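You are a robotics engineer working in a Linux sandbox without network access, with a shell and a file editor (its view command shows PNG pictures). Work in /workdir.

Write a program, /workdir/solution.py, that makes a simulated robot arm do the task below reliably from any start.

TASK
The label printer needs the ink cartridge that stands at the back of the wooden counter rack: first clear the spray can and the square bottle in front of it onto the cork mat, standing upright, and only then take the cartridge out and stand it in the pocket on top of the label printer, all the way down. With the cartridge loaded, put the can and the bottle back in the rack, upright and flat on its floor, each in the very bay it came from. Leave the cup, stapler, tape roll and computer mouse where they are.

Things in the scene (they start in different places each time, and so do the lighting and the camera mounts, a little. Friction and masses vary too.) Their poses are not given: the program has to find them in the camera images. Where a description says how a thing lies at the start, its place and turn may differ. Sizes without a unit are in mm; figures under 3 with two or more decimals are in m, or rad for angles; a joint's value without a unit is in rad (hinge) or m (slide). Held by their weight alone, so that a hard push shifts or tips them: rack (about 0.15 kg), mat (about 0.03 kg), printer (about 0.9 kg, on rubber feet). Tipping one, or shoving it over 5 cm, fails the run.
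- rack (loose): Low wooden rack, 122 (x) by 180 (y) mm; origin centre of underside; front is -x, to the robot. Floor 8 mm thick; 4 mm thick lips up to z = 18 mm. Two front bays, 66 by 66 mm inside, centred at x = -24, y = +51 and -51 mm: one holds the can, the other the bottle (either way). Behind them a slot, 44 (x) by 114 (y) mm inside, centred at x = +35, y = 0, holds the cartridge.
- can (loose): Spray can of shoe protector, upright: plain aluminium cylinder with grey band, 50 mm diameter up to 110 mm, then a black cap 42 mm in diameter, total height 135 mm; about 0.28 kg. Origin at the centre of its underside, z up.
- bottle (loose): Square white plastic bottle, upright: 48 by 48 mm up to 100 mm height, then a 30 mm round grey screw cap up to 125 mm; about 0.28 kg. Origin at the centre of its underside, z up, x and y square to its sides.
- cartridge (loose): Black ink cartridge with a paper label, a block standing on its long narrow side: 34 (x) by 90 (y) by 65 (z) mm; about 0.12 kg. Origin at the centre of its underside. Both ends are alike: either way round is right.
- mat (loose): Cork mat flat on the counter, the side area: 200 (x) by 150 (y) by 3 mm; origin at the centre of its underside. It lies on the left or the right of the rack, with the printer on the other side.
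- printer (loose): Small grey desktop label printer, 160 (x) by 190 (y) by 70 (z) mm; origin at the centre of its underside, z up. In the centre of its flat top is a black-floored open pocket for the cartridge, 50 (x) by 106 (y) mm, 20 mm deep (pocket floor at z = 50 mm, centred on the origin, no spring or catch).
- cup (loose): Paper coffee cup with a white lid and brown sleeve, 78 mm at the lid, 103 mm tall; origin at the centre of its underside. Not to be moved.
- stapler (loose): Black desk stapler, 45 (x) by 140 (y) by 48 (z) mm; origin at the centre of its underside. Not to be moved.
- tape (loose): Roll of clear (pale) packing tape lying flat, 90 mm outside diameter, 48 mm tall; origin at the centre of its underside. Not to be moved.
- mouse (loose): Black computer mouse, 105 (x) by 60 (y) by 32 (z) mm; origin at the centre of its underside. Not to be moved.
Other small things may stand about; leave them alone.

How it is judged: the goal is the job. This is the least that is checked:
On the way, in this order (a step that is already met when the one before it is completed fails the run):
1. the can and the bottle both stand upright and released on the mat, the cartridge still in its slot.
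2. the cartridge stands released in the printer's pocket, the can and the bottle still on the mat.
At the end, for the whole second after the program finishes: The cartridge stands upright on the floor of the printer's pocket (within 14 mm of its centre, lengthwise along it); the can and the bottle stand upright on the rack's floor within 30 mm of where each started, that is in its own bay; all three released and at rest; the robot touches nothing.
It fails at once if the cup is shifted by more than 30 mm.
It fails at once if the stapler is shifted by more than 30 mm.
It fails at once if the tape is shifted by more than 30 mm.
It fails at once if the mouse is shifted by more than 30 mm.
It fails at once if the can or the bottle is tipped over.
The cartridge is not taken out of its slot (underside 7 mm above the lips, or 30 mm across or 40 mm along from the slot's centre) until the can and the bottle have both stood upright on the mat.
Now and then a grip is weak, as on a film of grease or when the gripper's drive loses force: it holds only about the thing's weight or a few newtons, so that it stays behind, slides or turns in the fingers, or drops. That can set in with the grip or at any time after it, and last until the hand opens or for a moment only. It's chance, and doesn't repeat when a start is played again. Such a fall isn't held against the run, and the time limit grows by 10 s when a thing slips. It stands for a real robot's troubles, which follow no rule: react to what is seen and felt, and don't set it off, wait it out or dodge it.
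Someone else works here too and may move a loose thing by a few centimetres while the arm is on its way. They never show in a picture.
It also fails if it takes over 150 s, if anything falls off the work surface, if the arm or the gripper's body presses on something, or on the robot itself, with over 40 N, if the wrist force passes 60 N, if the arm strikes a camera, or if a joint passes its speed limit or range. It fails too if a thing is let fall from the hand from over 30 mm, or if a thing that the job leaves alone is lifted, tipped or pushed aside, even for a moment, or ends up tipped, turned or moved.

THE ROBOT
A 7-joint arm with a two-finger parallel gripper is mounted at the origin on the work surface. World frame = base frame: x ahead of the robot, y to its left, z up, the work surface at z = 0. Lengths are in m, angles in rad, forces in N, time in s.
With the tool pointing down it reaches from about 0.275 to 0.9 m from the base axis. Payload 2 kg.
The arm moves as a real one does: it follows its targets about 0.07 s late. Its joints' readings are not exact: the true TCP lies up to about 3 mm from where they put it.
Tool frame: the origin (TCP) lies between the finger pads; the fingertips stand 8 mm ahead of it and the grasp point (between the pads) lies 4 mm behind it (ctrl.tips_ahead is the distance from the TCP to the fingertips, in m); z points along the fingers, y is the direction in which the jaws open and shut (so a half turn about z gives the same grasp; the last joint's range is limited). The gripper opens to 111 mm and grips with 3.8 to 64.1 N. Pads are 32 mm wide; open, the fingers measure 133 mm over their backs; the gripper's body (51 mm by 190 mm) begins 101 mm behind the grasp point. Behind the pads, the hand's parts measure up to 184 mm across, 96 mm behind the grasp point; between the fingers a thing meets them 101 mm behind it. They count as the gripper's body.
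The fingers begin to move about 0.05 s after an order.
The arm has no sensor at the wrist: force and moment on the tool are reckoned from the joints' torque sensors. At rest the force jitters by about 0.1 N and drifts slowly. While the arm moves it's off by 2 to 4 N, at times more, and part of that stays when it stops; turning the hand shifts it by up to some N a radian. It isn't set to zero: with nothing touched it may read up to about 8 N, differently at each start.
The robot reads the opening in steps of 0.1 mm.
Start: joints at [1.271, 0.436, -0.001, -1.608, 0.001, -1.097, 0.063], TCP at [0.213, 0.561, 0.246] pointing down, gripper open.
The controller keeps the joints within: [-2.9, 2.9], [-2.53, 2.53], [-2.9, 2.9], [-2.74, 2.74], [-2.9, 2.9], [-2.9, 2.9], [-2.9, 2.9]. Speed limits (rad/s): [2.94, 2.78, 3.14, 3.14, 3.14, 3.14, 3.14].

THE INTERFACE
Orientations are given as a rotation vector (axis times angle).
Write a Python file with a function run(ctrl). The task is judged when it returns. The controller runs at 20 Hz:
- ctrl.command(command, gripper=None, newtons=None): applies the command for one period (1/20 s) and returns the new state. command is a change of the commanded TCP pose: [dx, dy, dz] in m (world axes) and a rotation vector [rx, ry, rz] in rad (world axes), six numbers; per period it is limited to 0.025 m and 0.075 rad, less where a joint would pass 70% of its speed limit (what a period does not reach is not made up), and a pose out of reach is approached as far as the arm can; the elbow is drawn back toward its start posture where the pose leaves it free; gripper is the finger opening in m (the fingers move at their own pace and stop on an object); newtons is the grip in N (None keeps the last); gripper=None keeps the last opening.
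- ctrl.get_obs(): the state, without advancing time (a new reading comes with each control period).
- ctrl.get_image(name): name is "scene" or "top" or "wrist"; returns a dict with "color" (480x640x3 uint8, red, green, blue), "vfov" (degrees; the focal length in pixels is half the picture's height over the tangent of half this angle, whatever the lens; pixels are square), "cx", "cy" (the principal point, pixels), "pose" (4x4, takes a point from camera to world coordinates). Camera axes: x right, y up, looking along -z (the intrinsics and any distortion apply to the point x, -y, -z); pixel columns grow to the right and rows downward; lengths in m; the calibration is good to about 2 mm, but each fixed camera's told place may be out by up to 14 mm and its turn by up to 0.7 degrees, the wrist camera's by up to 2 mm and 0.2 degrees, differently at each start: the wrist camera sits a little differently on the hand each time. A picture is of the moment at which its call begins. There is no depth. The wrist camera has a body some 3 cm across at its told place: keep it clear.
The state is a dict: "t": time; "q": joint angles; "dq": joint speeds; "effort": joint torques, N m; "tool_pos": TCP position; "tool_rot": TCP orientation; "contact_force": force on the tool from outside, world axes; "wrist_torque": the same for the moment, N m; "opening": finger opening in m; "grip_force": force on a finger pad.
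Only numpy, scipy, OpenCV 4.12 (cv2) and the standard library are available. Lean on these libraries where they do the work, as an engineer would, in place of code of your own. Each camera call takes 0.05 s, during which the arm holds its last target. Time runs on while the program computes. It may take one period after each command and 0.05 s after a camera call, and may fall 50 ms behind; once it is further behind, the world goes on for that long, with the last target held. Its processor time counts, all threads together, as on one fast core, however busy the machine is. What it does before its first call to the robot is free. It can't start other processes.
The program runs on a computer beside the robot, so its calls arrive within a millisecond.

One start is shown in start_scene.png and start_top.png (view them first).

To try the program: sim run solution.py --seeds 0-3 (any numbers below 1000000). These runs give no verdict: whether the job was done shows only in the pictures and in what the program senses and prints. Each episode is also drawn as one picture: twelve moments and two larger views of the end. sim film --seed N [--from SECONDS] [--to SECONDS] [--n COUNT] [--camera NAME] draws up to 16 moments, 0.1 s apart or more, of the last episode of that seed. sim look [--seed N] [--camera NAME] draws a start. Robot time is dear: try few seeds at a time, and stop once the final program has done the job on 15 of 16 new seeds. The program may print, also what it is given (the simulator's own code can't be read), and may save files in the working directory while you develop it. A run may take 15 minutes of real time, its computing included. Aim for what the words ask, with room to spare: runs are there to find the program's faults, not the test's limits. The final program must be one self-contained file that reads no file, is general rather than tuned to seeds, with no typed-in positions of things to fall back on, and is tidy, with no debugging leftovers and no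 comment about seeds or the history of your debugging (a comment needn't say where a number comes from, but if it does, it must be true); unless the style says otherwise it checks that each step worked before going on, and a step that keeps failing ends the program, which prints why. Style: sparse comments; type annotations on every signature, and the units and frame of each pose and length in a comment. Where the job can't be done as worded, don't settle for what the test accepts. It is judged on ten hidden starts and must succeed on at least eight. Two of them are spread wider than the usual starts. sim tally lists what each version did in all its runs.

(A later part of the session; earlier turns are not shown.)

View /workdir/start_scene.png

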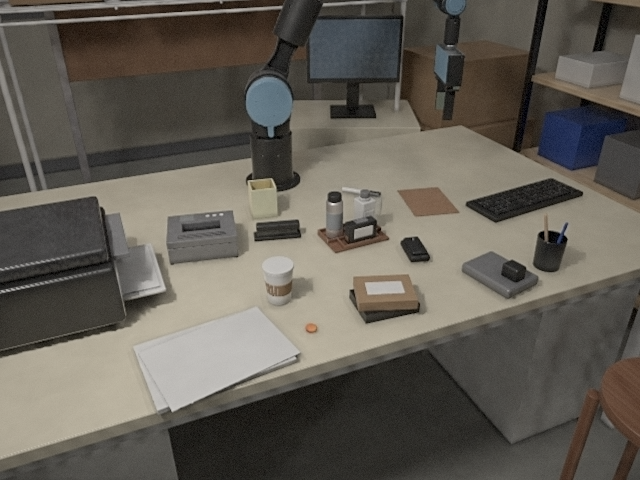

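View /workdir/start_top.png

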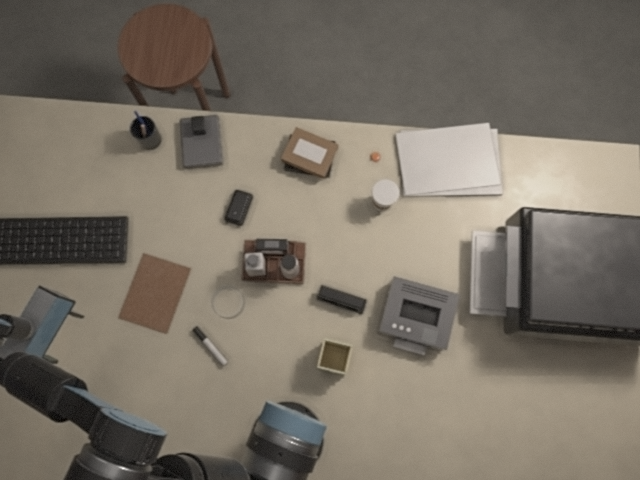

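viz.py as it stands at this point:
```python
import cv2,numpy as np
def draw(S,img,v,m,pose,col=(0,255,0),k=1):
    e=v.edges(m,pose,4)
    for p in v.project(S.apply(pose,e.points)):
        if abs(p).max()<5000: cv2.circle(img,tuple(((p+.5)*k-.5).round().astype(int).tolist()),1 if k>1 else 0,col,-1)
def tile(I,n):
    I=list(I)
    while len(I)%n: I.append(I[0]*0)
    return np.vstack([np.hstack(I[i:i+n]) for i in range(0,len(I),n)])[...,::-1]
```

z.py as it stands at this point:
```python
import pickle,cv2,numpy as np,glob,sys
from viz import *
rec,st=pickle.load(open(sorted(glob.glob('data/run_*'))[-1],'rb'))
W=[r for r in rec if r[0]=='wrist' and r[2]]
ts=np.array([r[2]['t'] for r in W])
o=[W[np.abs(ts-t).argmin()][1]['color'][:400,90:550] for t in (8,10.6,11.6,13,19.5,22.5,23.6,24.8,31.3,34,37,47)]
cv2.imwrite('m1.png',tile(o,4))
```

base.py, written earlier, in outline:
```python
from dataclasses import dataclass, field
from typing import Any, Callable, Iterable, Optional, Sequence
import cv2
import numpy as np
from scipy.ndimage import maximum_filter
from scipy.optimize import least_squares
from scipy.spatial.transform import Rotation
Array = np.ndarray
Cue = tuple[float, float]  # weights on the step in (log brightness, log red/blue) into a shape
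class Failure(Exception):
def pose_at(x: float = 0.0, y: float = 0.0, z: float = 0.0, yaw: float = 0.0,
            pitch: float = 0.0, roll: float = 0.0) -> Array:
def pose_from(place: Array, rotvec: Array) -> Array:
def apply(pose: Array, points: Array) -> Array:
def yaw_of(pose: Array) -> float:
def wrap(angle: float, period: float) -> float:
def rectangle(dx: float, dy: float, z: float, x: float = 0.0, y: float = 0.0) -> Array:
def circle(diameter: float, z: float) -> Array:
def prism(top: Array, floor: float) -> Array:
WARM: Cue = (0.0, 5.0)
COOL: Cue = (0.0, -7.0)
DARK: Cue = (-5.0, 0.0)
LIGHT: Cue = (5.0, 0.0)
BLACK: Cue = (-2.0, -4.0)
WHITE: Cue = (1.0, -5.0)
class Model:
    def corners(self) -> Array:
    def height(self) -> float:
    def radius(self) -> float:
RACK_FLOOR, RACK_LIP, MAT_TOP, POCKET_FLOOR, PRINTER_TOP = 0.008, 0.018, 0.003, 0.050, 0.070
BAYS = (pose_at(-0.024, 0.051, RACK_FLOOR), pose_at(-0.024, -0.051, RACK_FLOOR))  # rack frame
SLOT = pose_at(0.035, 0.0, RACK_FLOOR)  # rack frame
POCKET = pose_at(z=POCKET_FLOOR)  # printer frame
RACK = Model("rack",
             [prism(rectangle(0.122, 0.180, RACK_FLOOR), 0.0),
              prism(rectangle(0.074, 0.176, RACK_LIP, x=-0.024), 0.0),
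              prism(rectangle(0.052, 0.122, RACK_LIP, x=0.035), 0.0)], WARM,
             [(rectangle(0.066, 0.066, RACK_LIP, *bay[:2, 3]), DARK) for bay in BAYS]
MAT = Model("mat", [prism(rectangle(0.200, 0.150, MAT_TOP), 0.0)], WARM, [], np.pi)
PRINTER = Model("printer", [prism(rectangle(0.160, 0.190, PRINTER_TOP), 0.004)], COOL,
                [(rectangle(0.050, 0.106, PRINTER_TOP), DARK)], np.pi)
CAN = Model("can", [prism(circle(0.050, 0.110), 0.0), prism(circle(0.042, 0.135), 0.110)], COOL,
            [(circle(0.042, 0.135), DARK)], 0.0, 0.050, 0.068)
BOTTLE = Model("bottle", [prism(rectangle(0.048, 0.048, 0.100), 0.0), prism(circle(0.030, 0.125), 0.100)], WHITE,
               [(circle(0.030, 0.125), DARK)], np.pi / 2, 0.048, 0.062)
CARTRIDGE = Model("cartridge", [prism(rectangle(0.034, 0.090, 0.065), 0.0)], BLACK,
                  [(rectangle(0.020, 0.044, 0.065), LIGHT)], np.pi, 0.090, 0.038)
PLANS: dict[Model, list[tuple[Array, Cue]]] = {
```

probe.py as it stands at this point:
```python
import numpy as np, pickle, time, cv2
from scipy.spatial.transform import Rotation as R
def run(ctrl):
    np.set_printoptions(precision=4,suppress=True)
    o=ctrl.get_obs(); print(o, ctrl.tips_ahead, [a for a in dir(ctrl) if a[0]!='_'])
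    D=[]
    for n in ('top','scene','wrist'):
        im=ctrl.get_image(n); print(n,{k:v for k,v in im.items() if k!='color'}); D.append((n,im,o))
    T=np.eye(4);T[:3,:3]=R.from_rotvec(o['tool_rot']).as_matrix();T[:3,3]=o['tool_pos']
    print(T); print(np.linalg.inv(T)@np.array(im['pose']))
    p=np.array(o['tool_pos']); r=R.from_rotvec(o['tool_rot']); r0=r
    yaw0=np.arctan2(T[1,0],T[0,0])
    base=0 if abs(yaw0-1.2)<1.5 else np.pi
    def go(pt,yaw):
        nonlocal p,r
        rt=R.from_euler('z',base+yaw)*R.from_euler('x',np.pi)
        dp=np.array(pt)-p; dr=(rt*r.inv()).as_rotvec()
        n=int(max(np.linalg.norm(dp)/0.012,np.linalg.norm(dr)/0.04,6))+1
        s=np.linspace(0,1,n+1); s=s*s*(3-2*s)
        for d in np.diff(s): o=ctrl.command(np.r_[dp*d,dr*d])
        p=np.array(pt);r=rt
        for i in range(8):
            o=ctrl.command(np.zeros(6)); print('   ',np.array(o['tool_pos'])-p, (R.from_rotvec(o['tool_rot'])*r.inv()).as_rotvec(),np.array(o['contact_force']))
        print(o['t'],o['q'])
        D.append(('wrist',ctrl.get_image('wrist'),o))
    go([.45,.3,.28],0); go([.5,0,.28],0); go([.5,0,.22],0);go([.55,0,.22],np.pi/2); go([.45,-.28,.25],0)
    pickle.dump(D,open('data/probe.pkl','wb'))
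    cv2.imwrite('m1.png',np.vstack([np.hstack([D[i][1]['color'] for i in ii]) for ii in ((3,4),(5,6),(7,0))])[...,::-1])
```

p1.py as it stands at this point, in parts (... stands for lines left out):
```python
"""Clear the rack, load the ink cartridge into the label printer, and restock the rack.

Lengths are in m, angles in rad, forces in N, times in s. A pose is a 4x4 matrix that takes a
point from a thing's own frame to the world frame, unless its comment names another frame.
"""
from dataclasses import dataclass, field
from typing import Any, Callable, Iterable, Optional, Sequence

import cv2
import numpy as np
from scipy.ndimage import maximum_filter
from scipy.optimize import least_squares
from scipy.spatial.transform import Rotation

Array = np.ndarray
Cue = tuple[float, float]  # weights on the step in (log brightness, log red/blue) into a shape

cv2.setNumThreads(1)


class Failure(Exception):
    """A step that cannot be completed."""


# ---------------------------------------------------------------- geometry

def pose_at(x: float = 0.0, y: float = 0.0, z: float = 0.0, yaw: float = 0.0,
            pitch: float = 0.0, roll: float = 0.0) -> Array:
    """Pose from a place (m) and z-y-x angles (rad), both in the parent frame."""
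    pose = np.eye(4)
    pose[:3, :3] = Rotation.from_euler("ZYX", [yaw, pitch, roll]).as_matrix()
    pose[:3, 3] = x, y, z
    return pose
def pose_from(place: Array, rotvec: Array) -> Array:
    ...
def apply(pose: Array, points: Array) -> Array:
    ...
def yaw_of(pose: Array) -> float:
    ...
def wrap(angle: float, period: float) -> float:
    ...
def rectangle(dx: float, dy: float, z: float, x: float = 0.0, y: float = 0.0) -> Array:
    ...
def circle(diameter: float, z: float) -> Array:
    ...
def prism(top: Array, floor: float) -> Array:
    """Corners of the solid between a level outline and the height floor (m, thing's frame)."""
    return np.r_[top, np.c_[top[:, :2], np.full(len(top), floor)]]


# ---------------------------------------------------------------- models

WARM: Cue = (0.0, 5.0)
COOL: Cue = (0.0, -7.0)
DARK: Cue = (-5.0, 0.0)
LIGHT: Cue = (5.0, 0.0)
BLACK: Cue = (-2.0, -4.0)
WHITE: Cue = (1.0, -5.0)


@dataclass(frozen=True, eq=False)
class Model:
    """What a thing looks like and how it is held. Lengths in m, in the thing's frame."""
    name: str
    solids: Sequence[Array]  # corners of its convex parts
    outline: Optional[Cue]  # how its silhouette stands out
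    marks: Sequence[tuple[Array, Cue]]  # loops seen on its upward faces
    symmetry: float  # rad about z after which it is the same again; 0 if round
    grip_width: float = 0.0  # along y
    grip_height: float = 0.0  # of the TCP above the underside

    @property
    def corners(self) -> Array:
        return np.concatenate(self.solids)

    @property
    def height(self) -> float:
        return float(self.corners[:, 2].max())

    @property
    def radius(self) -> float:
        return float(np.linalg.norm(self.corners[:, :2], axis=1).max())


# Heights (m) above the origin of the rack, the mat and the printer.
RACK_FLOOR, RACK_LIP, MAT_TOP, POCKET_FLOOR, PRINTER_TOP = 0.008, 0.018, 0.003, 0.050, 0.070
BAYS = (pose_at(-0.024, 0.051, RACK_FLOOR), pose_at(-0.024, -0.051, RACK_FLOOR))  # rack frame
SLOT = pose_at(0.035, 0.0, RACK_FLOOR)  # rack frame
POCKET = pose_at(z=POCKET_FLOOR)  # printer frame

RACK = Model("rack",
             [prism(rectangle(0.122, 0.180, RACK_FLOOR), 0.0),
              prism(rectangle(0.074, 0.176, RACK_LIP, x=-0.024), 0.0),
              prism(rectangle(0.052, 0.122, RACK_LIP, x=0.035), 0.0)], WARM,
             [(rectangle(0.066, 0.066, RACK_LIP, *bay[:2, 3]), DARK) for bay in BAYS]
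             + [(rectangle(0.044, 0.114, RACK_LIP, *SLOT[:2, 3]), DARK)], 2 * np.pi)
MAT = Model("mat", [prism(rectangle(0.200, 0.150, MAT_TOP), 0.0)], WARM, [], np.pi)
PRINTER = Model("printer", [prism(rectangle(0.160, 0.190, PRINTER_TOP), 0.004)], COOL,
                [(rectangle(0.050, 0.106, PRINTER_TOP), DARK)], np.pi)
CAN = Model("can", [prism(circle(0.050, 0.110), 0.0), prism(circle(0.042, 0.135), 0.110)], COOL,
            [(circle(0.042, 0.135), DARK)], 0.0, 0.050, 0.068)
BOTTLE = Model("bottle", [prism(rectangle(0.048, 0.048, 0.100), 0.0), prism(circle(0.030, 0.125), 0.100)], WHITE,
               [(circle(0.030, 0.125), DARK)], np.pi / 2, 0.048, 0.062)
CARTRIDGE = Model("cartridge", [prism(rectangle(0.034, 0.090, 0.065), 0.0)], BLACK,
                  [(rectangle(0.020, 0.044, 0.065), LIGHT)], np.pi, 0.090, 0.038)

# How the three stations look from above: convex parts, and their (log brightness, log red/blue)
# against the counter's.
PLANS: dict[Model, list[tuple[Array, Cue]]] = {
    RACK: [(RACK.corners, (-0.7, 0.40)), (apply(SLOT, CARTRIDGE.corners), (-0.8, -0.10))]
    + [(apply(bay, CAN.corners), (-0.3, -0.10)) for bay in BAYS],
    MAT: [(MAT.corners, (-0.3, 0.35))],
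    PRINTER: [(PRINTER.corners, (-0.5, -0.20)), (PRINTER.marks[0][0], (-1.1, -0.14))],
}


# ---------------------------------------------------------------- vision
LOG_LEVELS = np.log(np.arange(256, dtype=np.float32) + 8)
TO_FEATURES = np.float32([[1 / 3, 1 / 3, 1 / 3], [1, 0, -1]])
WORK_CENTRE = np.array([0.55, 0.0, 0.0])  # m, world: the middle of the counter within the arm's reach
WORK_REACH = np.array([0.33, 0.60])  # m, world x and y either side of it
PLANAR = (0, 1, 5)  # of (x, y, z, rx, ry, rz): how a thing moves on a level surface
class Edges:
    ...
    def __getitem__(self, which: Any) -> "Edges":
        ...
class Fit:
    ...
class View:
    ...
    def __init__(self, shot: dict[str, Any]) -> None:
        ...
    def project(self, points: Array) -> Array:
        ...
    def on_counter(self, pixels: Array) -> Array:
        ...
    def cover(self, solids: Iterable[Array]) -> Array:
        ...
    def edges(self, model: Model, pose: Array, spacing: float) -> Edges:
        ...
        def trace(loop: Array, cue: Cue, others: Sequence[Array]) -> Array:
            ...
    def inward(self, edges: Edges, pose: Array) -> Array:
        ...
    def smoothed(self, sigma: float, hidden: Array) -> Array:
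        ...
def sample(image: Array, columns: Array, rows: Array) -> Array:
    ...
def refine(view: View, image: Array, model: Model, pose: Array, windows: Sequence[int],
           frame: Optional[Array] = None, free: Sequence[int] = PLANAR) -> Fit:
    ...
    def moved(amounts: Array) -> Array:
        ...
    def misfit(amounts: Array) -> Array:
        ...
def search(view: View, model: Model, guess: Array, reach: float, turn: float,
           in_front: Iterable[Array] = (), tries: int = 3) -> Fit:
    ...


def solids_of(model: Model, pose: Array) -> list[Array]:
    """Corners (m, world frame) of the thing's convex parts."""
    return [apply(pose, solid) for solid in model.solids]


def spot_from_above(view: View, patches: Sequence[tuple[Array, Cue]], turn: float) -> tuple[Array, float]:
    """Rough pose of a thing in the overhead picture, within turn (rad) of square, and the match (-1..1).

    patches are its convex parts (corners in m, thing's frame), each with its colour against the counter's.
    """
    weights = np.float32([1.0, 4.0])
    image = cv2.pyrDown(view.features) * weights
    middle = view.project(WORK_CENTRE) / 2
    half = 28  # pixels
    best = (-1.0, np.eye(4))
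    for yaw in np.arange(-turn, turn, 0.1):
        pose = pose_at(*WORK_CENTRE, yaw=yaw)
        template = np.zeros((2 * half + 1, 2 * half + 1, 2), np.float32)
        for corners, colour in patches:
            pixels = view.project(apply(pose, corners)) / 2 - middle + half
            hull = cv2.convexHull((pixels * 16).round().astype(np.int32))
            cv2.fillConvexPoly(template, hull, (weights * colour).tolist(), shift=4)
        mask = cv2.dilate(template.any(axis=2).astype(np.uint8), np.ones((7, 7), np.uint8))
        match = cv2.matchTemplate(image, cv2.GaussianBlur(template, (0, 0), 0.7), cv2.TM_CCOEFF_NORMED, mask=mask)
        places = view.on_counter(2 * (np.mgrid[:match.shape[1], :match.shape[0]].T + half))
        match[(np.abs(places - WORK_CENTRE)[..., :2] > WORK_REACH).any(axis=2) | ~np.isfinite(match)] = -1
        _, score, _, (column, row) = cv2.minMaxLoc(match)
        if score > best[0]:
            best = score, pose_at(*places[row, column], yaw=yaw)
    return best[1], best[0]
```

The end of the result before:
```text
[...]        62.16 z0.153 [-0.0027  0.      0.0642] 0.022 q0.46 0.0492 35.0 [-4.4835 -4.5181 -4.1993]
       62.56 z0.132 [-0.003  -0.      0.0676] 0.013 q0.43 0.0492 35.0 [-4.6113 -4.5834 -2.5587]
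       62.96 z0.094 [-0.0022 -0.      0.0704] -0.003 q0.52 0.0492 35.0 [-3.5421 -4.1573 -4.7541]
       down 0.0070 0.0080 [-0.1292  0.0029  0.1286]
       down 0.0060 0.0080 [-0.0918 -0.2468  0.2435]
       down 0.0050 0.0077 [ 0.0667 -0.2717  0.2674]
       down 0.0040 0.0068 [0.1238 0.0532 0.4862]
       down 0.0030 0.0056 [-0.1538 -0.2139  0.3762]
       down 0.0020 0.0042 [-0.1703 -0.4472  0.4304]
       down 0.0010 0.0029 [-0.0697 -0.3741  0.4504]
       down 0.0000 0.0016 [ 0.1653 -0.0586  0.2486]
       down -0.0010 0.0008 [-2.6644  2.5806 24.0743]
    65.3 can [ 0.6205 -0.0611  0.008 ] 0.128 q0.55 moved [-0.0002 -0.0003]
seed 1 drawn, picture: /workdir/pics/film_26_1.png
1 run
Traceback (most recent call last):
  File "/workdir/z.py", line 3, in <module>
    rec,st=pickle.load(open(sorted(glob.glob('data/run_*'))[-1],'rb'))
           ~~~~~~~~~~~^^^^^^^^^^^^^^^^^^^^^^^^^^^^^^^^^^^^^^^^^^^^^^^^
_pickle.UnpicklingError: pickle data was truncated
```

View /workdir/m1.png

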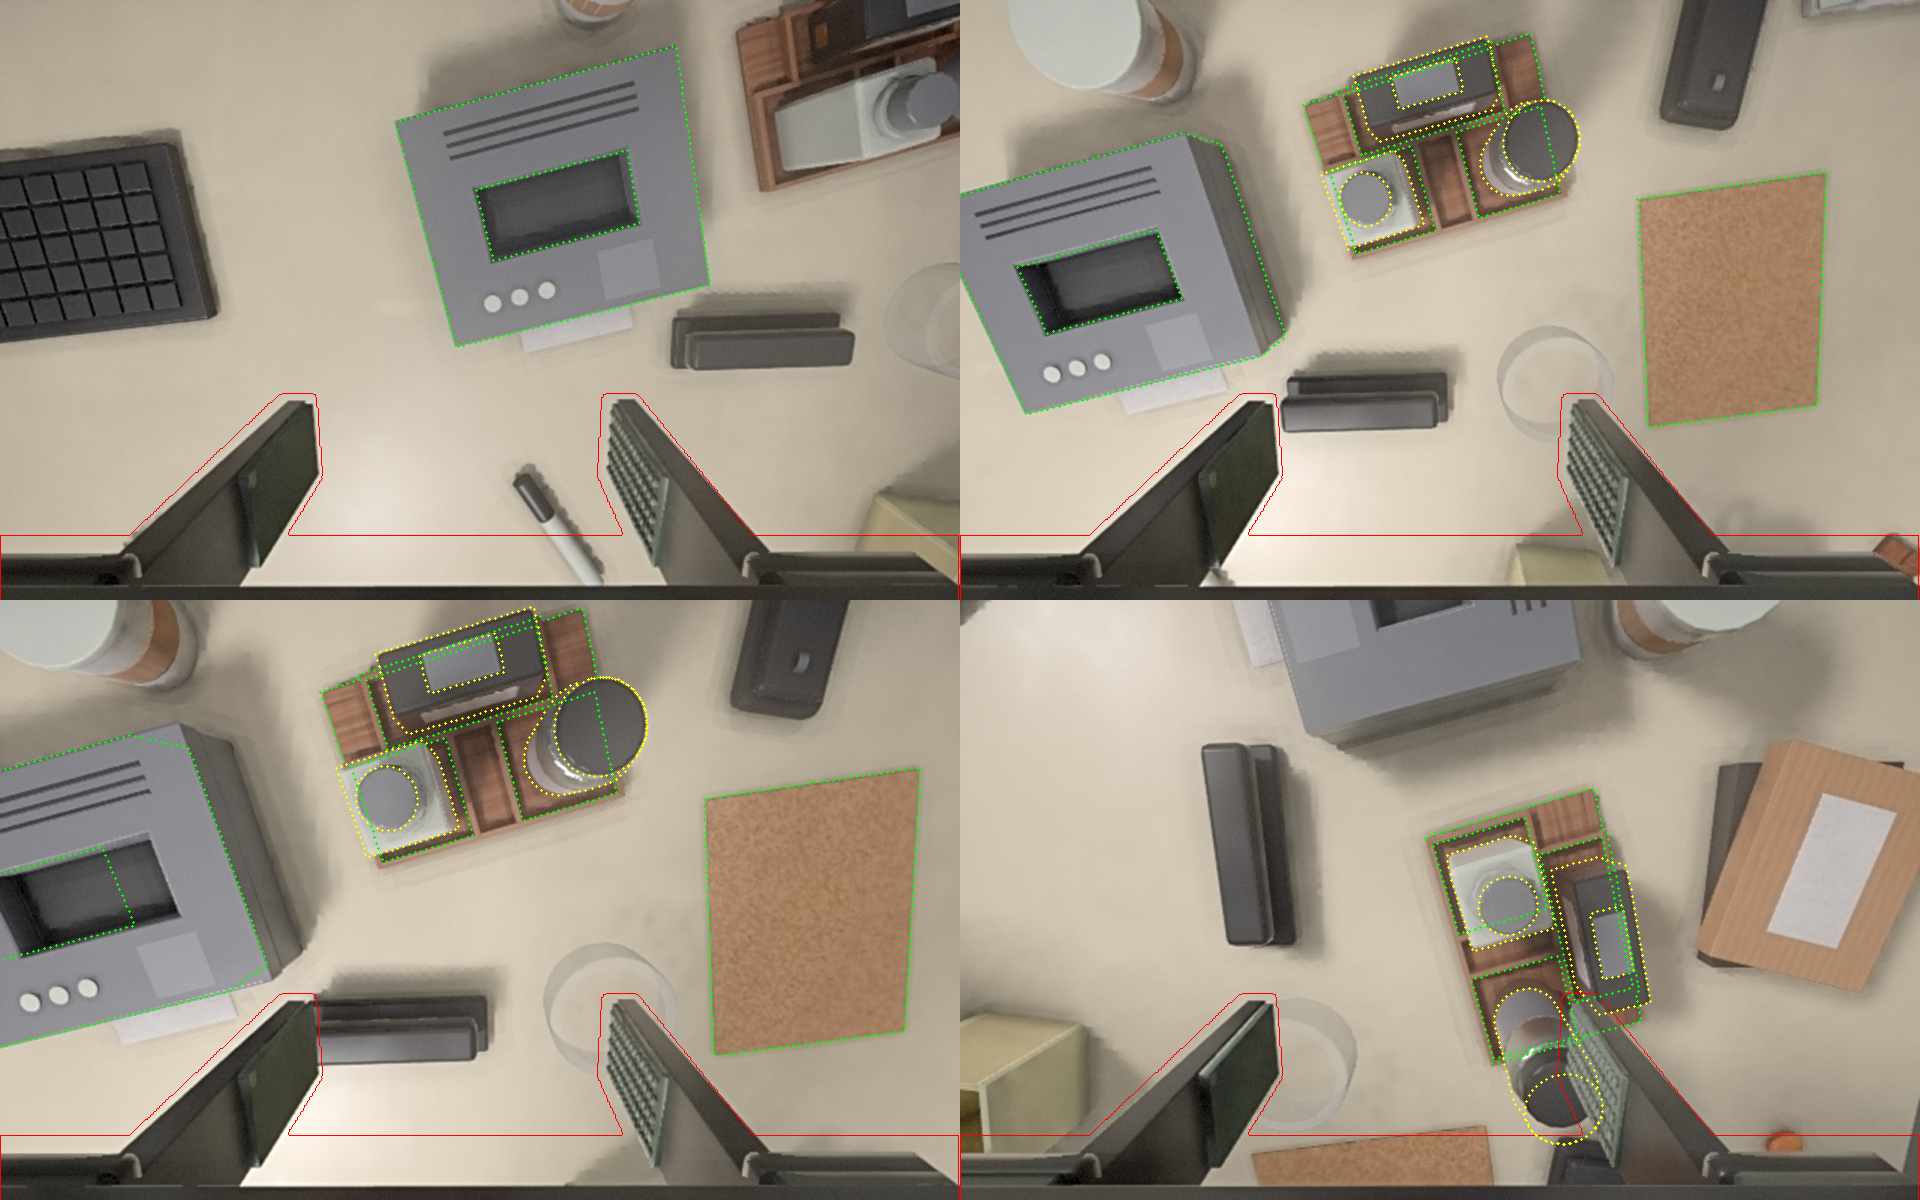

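```bash
cd /workdir; ls -la data/run*; cat > z.py <<'E'
import pickle,cv2,numpy as np,glob,sys
from viz import *
f=sorted(glob.glob('data/run_*'))[-1]
u=pickle._Unpickler(open(f,'rb'))
try:u.load()
except Exception as e:print(e)
rec=[v for v in u.memo.values() if isinstance(v,tuple) and len(v)==3 and isinstance(v[0],str) and v[0] in('wrist','top')]
print(len(rec),rec[-1][2]['t'])
for r in rec: r[1]['color']=cv2.imencode('.jpg',r[1]['color'],[1,97,cv2.IMWRITE_JPEG_SAMPLING_FACTOR,cv2.IMWRITE_JPEG_SAMPLING_FACTOR_444])[1]
pickle.dump((rec,[]),open(f,'wb'))
E
python3 z.py
cat >> viz.py <<'E'
import pickle,glob
def load(f=-1):
    if isinstance(f,int): f=sorted(glob.glob('data/run_*'))[f]
    rec,st=pickle.load(open(f,'rb'))
    for r in rec: r[1]['color']=cv2.imdecode(r[1]['color'],1)
    return rec,st
def at(rec,t):
    return min((r for r in rec if r[0]=='wrist' and r[2]),key=lambda r:abs(r[2]['t']-t))
E
python3 -c "
from viz import *
rec,_=load()
cv2.imwrite('m1.png',tile([at(rec,t)[1]['color'][:400,90:550] for t in (8,10.6,11.6,13,19.5,22.5,23.6,24.8,31.3,34,37,41)],4))"
```

View /workdir/m1.png

```text
-rw-r--r-- 1 agent agent 67108864 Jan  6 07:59 data/run_1799222238523.pkl

72 23.0917
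```

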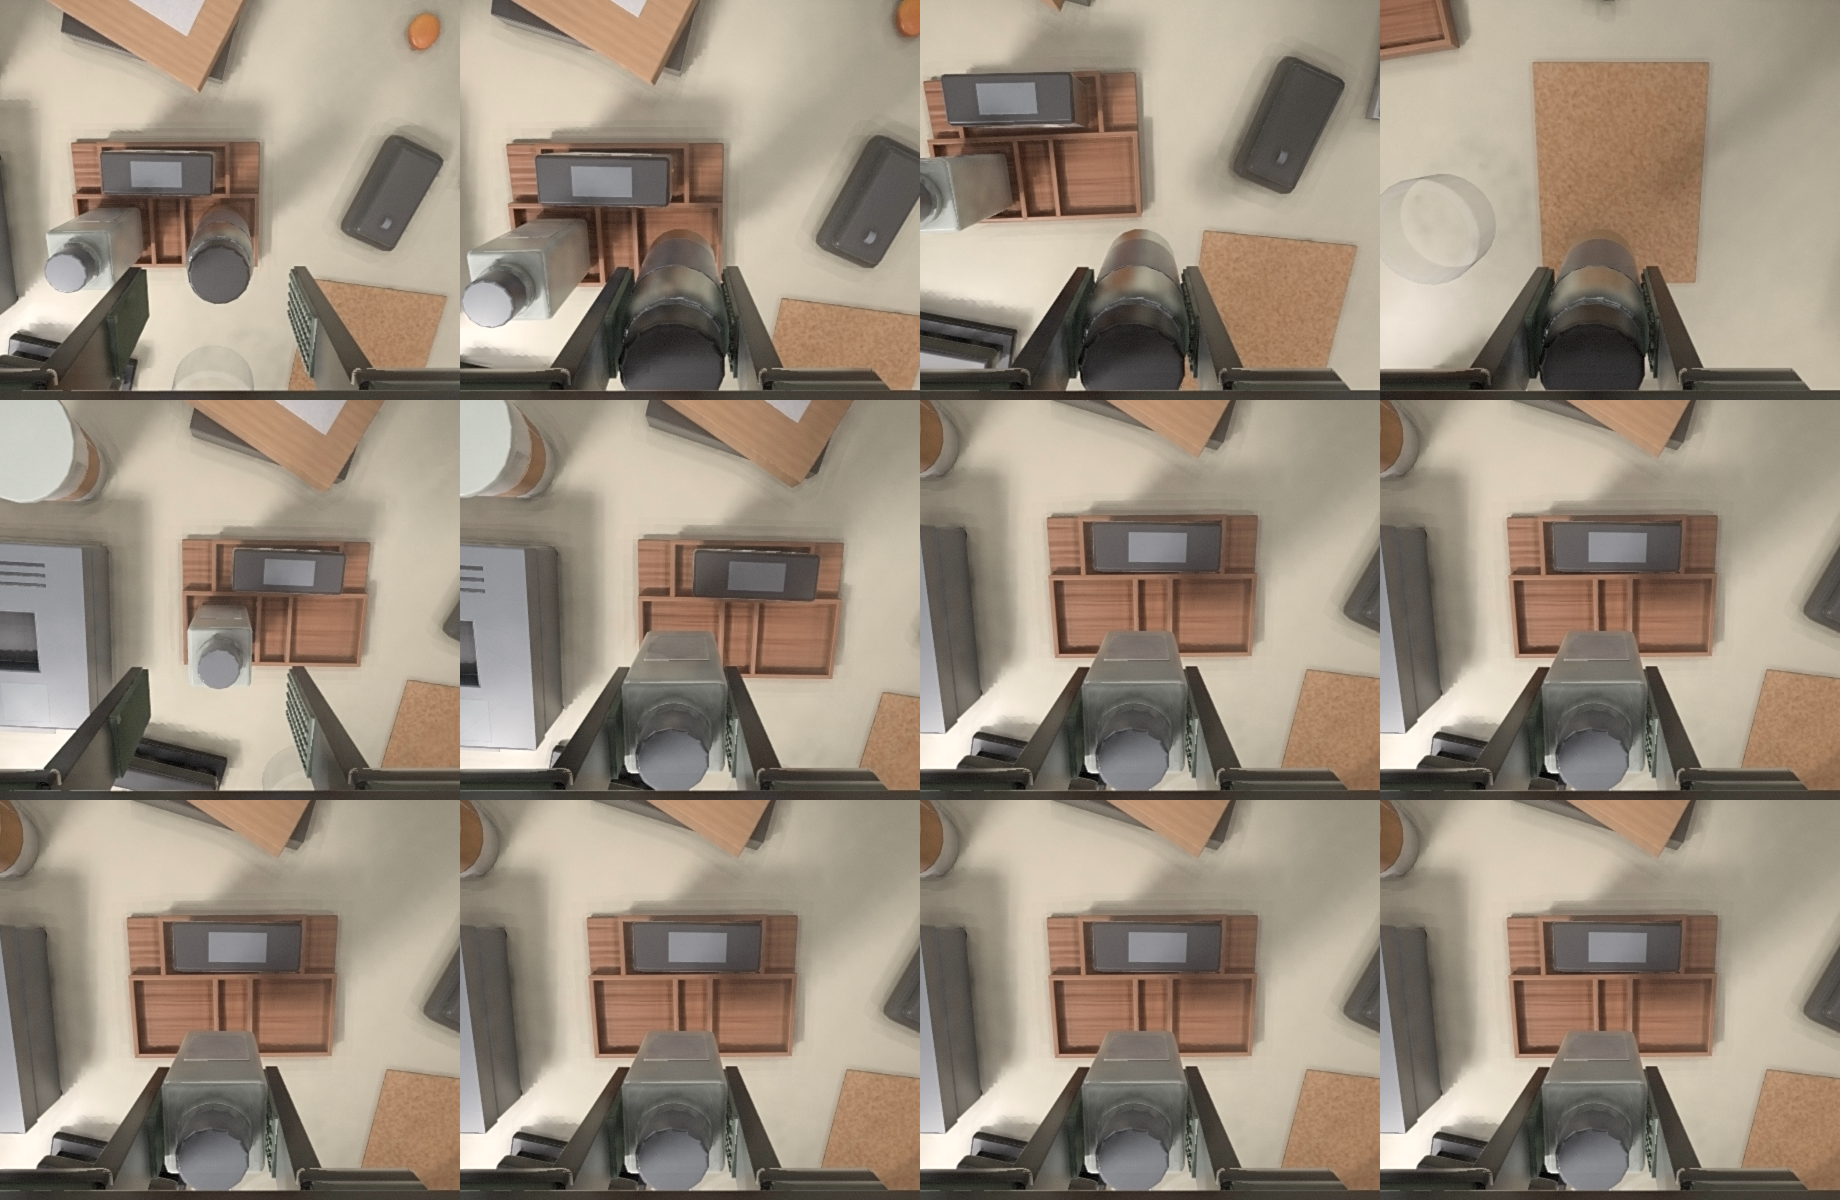

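```bash
cd /workdir; cat > z.py <<'E'
import base as S
from viz import *
from dataclasses import replace
np.set_printoptions(precision=4,suppress=True)
rec,_=load();D=pickle.load(open('data/probe.pkl','rb'))
shots=[D[5][1],D[6][1],at(rec,6)[1],at(rec,8)[1],at(rec,19.5)[1]]
V=[S.View(s) for s in shots]
P={S.BOTTLE:S.pose_at(.592,.0375,.008,.29),S.CARTRIDGE:S.pose_at(.665,.003,.008,.26),S.CAN:S.pose_at(.622,-.062,.008)}
def ev(m,p,n=5):
    F=[S.search(v,m,p,.008,.05*bool(m.symmetry)) for v in V[:n]]
    return np.array([f.quality for f in F]).round(2),np.array([f.pose[:2,3] for f in F]).std(0)*1000
for h in (.1,.096,.092,.088):
  for w in (.048,.047):
    print('bottle',h,w,*ev(replace(S.BOTTLE,solids=[S.prism(S.rectangle(w,w,h),0),S.prism(S.circle(.03,.125),.1)]),P[S.BOTTLE]))
for a,b in ((.02,.044),(.02,.04),(.018,.04),(.022,.04),(.02,.042)):
  for e in (0,.001):
    print('cart',a,b,e,*ev(replace(S.CARTRIDGE,solids=[S.prism(S.rectangle(.034-e,.09-e,.065-e),0)],marks=[(S.rectangle(a,b,.065),S.LIGHT)]),P[S.CARTRIDGE]))
for d in (.042,.041,.04):
  for h in (.11,.105,.1):
    print('can',d,h,*ev(replace(S.CAN,solids=[S.prism(S.circle(.0495,h),0),S.prism(S.circle(d,.135),.11)],marks=[(S.circle(d,.135),S.DARK)]),P[S.CAN],4))
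o=[]
for m in P:
  for v,s in list(zip(V,shots))[:4]:
    f=S.search(v,m,P[m],.008,.05);c=v.project(S.apply(f.pose,np.array([0,0,m.height*.6]))).astype(int)
    img=cv2.resize(s['color'],None,fx=3,fy=3,interpolation=2);draw(S,img,v,m,f.pose,k=3)
    o.append(cv2.getRectSubPix(img,(400,360),(c*3).astype(float).tolist()))
cv2.imwrite('m1.png',tile(o,4))
E
OMP_NUM_THREADS=1 python3 z.py
```

View /workdir/m1.png

```text
bottle 0.1 0.048 [0.66 0.89 0.49 0.4  0.57] [0.4511 0.8572]
bottle 0.1 0.047 [0.61 0.89 0.54 0.47 0.58] [0.5718 0.7418]
bottle 0.096 0.048 [0.59 0.97 0.48 0.47 0.54] [0.7307 0.6761]
bottle 0.096 0.047 [0.55 0.82 0.56 0.47 0.62] [0.6691 0.5054]
bottle 0.092 0.048 [0.63 0.94 0.52 0.35 0.55] [0.5853 0.6448]
bottle 0.092 0.047 [0.53 0.66 0.56 0.42 0.52] [0.7087 0.5811]
bottle 0.088 0.048 [0.55 0.67 0.53 0.42 0.42] [0.7677 0.5499]
bottle 0.088 0.047 [0.49 0.56 0.52 0.44 0.53] [0.6755 0.663 ]
cart 0.02 0.044 0 [0.58 0.57 0.72 0.57 0.64] [0.7379 1.0145]
cart 0.02 0.044 0.001 [0.66 0.58 0.75 0.64 0.83] [0.3969 1.221 ]
cart 0.02 0.04 0 [0.73 0.62 0.8  0.58 0.76] [0.507  0.6602]
cart 0.02 0.04 0.001 [0.77 0.65 0.86 0.66 0.95] [0.569  0.6984]
cart 0.018 0.04 0 [0.63 0.55 0.64 0.51 0.6 ] [0.7372 0.5078]
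cart 0.018 0.04 0.001 [0.66 0.53 0.83 0.57 0.88] [0.9655 0.7898]
cart 0.022 0.04 0 [0.63 0.57 0.76 0.53 0.6 ] [0.774  0.5969]
cart 0.022 0.04 0.001 [0.67 0.65 0.82 0.59 0.93] [0.8386 0.7777]
cart 0.02 0.042 0 [0.71 0.62 0.82 0.55 0.66] [0.4122 1.0157]
cart 0.02 0.042 0.001 [0.76 0.64 0.86 0.62 0.95] [0.5006 0.8593]
can 0.042 0.11 [0.65 0.41 0.57 0.57] [0.5502 1.6248]
can 0.042 0.105 [0.61 0.33 0.55 0.6 ] [0.5252 1.7512]
can 0.042 0.1 [0.61 0.33 0.58 0.54] [0.5254 1.7741]
can 0.041 0.11 [0.71 0.39 0.58 0.57] [0.3625 1.3333]
can 0.041 0.105 [0.66 0.38 0.57 0.62] [0.4405 1.3518]
can 0.041 0.1 [0.67 0.38 0.58 0.55] [0.461  1.4168]
can 0.04 0.11 [0.79 0.4  0.6  0.69] [0.5945 1.2097]
can 0.04 0.105 [0.76 0.38 0.57 0.67] [0.414  1.0107]
can 0.04 0.1 [0.74 0.38 0.62 0.63] [0.5716 1.3538]
```

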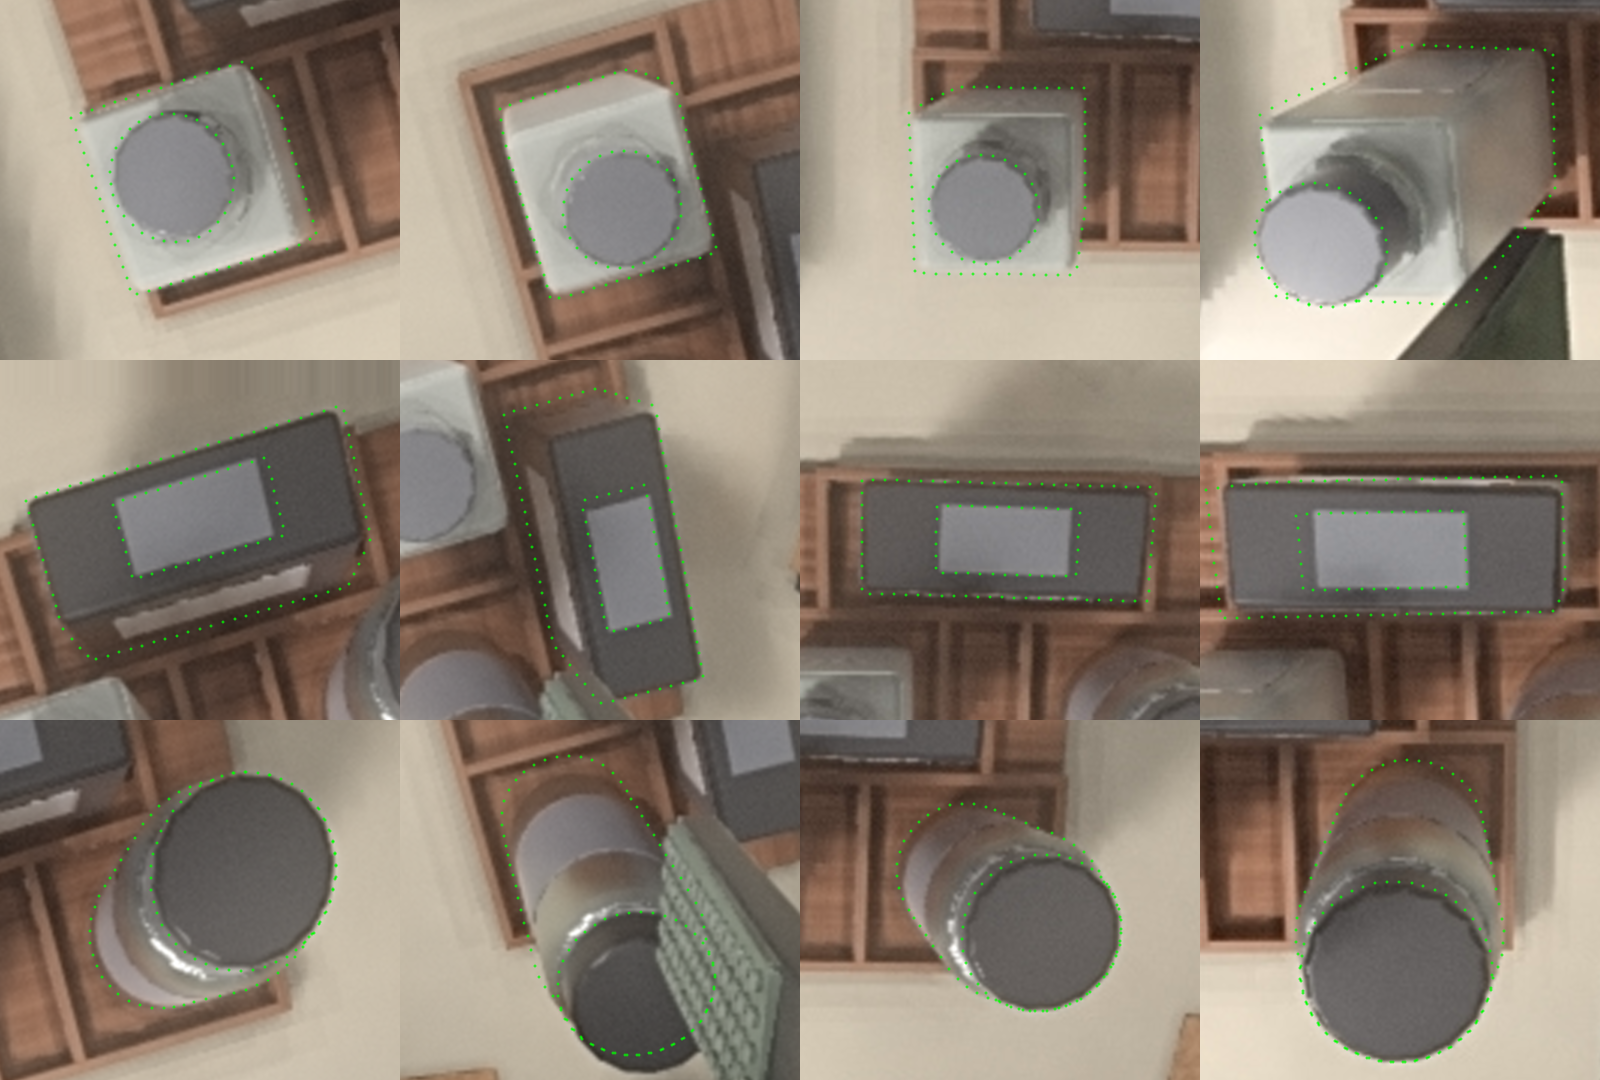

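```bash
cd /workdir; python3 - <<'E'
s=open('p1.py').read()
a=s.index('CAN = Model('); b=s.index('# How the three stations')
s=s[:a]+'''CAN = Model("can", [prism(circle(0.0495, 0.108), 0.0), prism(circle(0.0405, 0.135), 0.108)], COOL,
            [(circle(0.0405, 0.135), DARK)], 0.0, 0.050, 0.074)
BOTTLE = Model("bottle", [prism(rectangle(0.047, 0.047, 0.098), 0.0), prism(circle(0.0295, 0.125), 0.098)], WHITE,
               [(circle(0.0295, 0.125), BLACK), (rectangle(0.046, 0.046, 0.099), WHITE)], np.pi / 2, 0.048, 0.068)
CARTRIDGE = Model("cartridge", [prism(rectangle(0.033, 0.089, 0.064), 0.0)], BLACK,
                  [(rectangle(0.020, 0.040, 0.065), LIGHT)], np.pi, 0.090, 0.042)
LOADS = (CAN, BOTTLE, CARTRIDGE)

'''+s[b:]
s=s.replace('BLACK: Cue = (-2.0, -4.0)','BLACK: Cue = (-3.0, -5.0)').replace('WHITE: Cue = (1.0, -5.0)','WHITE: Cue = (1.5, -5.0)')
s=s.replace("outline: Optional[Cue]","outline: Cue")
s=s.replace('''from scipy.spatial.transform''','''from scipy.spatial import ConvexHull
from scipy.spatial.transform''').replace("from dataclasses import dataclass, field","from dataclasses import dataclass").replace("Iterable, Optional","Iterable, Iterator, Optional")
s=s.replace('''    """A step that cannot be completed."""
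''','''    """A step that cannot be completed."""


class Dropped(Exception):
    """The fingers have closed on nothing."""
''')
s=s[:s.index('def spot_from_above')]
s=s.replace('''(PRINTER.marks[0][0], (-1.1, -0.14))],
}
''','''(PRINTER.marks[0][0], (-1.1, -0.14))],
}
TAPE = prism(circle(0.090, 0.048), 0.0)
TAPE_PLAN: list[tuple[Array, Cue]] = [(TAPE, (-0.15, -0.02)), (circle(0.078, 0.024), (0.001, 0.0))]
''')
s+='''def spot_from_above(view: View, patches: Sequence[tuple[Array, Cue]], turn: float,
                    taken: Array, count: int = 1) -> list[Array]:
    """Rough poses of a thing in the overhead picture, within turn (rad) of square, likeliest first.

    patches are its convex parts (corners in m, thing's frame), each with its colour against the
    counter's; taken masks the pixels on which its centre cannot lie.
    """
    weights = np.float32([1.0, 4.0])
    half = 52  # pixels
    area = view.project(WORK_CENTRE + rectangle(*2 * WORK_REACH, 0.0))
    left, top = np.maximum(area.min(axis=0).astype(int) - half, 0)
    right, bottom = area.max(axis=0).astype(int) + half
    image = view.features[top:bottom, left:right] * weights
    yaws = np.linspace(-turn, turn, 2 * int(turn / 0.12) + 1)
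    matches = []
    for yaw in yaws:
        template = np.zeros((2 * half + 1, 2 * half + 1, 2), np.float32)
        for corners, colour in patches:
            pixels = view.project(apply(pose_at(*WORK_CENTRE, yaw=yaw), corners)) - view.project(WORK_CENTRE) + half
            hull = cv2.convexHull((pixels * 16).round().astype(np.int32))
            cv2.fillConvexPoly(template, hull, (weights * colour).tolist(), shift=4)
        mask = cv2.dilate(template.any(axis=2).astype(np.uint8), np.ones((7, 7), np.uint8))
        template = cv2.GaussianBlur(template, (0, 0), 1.0)
        matches.append(cv2.matchTemplate(image, template, cv2.TM_CCOEFF_NORMED, mask=mask))
    matches = np.nan_to_num(matches, posinf=0.0)
    rows, columns = np.indices(matches.shape[1:]) + np.reshape([top + half, left + half], (2, 1, 1))
    places = view.on_counter(np.dstack([columns, rows]))
    match = matches.max(axis=0)
    match[(np.abs(places - WORK_CENTRE)[..., :2] > WORK_REACH).any(axis=2) | (taken[rows, columns] > 0)] = -1
    poses = []
    for _ in range(count):
        best = np.unravel_index(match.argmax(), match.shape)
        poses.append(pose_at(*places[best], yaw=yaws[matches[:, best[0], best[1]].argmax()]))
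        print("   match %.2f" % match[best], end='')
        match[np.linalg.norm(places - places[best], axis=2) < 0.1] = -1
    return poses
'''
open('p1.py','w').write(s)
E
cat > z.py <<'E'
import pickle,cv2,numpy as np,glob,time
import p1 as S
from viz import *
o=[]
for f in sorted(glob.glob('data/top_*')):
    sh=pickle.load(open(f,'rb'))['top'];v=S.View(sh);img=sh['color'].copy();t=time.time();tk=v.hidden.copy()
    for m,turn in((S.MAT,1.57),(S.RACK,.9),(S.PRINTER,1.57)):
        print(' |',end='');p=S.spot_from_above(v,S.PLANS[m],turn,tk,2)[0];draw(S,img,v,m,p);tk|=v.cover(S.solids_of(m,p))
    print(' |',end='');p=S.spot_from_above(v,S.TAPE_PLAN,0,tk,2)[0];cv2.circle(img,v.project(p[:3,3]).astype(int).tolist(),3,(255,0,0),-1)
    print('  t%.1f'%(time.time()-t));o.append(img[130:370,110:500])
cv2.imwrite('m1.png',cv2.resize(tile(o,4),None,fx=.8,fy=.8,interpolation=3))
E
OMP_NUM_THREADS=1 python3 z.py | sed 's/match//g'
```

View /workdir/m1.png

```text
 |    0.93    0.36 |    0.77    0.33 |    0.56    0.51 |    0.59    0.23  t3.7
 |    0.92    0.45 |    0.78    0.35 |    0.85    0.48 |    0.57    0.23  t4.0
 |    0.92    0.40 |    0.81    0.37 |    0.75    0.48 |    0.59    0.22  t4.2
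 |    0.93    0.36 |    0.76    0.42 |    0.79    0.52 |    0.62    0.21  t4.4
 |    0.95    0.33 |    0.71    0.38 |    0.72    0.51 |    0.55    0.22  t4.6
 |    0.93    0.39 |    0.79    0.38 |    0.77    0.49 |    0.31    0.25  t4.3
 |    0.91    0.39 |    0.75    0.35 |    0.85    0.52 |    0.54    0.22  t4.7
 |    0.95    0.39 |    0.73    0.33 |    0.56    0.54 |    0.57    0.26  t4.7
 |    0.92    0.40 |    0.78    0.36 |    0.78    0.51 |    0.34    0.20  t4.3
 |    0.92    0.42 |    0.76    0.36 |    0.71    0.53 |    0.67    0.21  t3.5
 |    0.78    0.37 |    0.79    0.31 |    0.82    0.52 |    0.56    0.21  t3.5
 |    0.96    0.37 |    0.75    0.38 |    0.73    0.53 |    0.56    0.23  t4.4
 |    0.94    0.37 |    0.72    0.36 |    0.62    0.52 |    0.56    0.23  t2.9
 |    0.92    0.39 |    0.75    0.36 |    0.67    0.53 |    0.37    0.26  t3.8
 |    0.91    0.45 |    0.79    0.34 |    0.84    0.51 |    0.48    0.24  t3.7
 |    0.94    0.38 |    0.69    0.42 |    0.60    0.53 |    0.58    0.23  t4.0
 |    0.94    0.36 |    0.80    0.38 |    0.84    0.50 |    0.61    0.21  t4.2
 |    0.91    0.39 |    0.74    0.32 |    0.78    0.49 |    0.60    0.24  t4.3
 |    0.94    0.34 |    0.78    0.36 |    0.73    0.51 |    0.43    0.24  t4.3
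 |    0.94    0.42 |    0.74    0.36 |    0.78    0.52 |    0.57    0.24  t4.4
 |    0.94    0.41 |    0.79    0.40 |    0.73    0.44 |    0.22    0.22  t4.2
 |    0.91    0.42 |    0.80    0.39 |    0.82    0.49 |    0.56    0.24  t3.7
 |    0.94    0.39 |    0.82    0.34 |    0.75    0.51 |    0.58    0.24  t3.8
 |    0.92    0.35 |    0.81    0.38 |    0.84    0.48 |    0.24    0.21  t4.0
```

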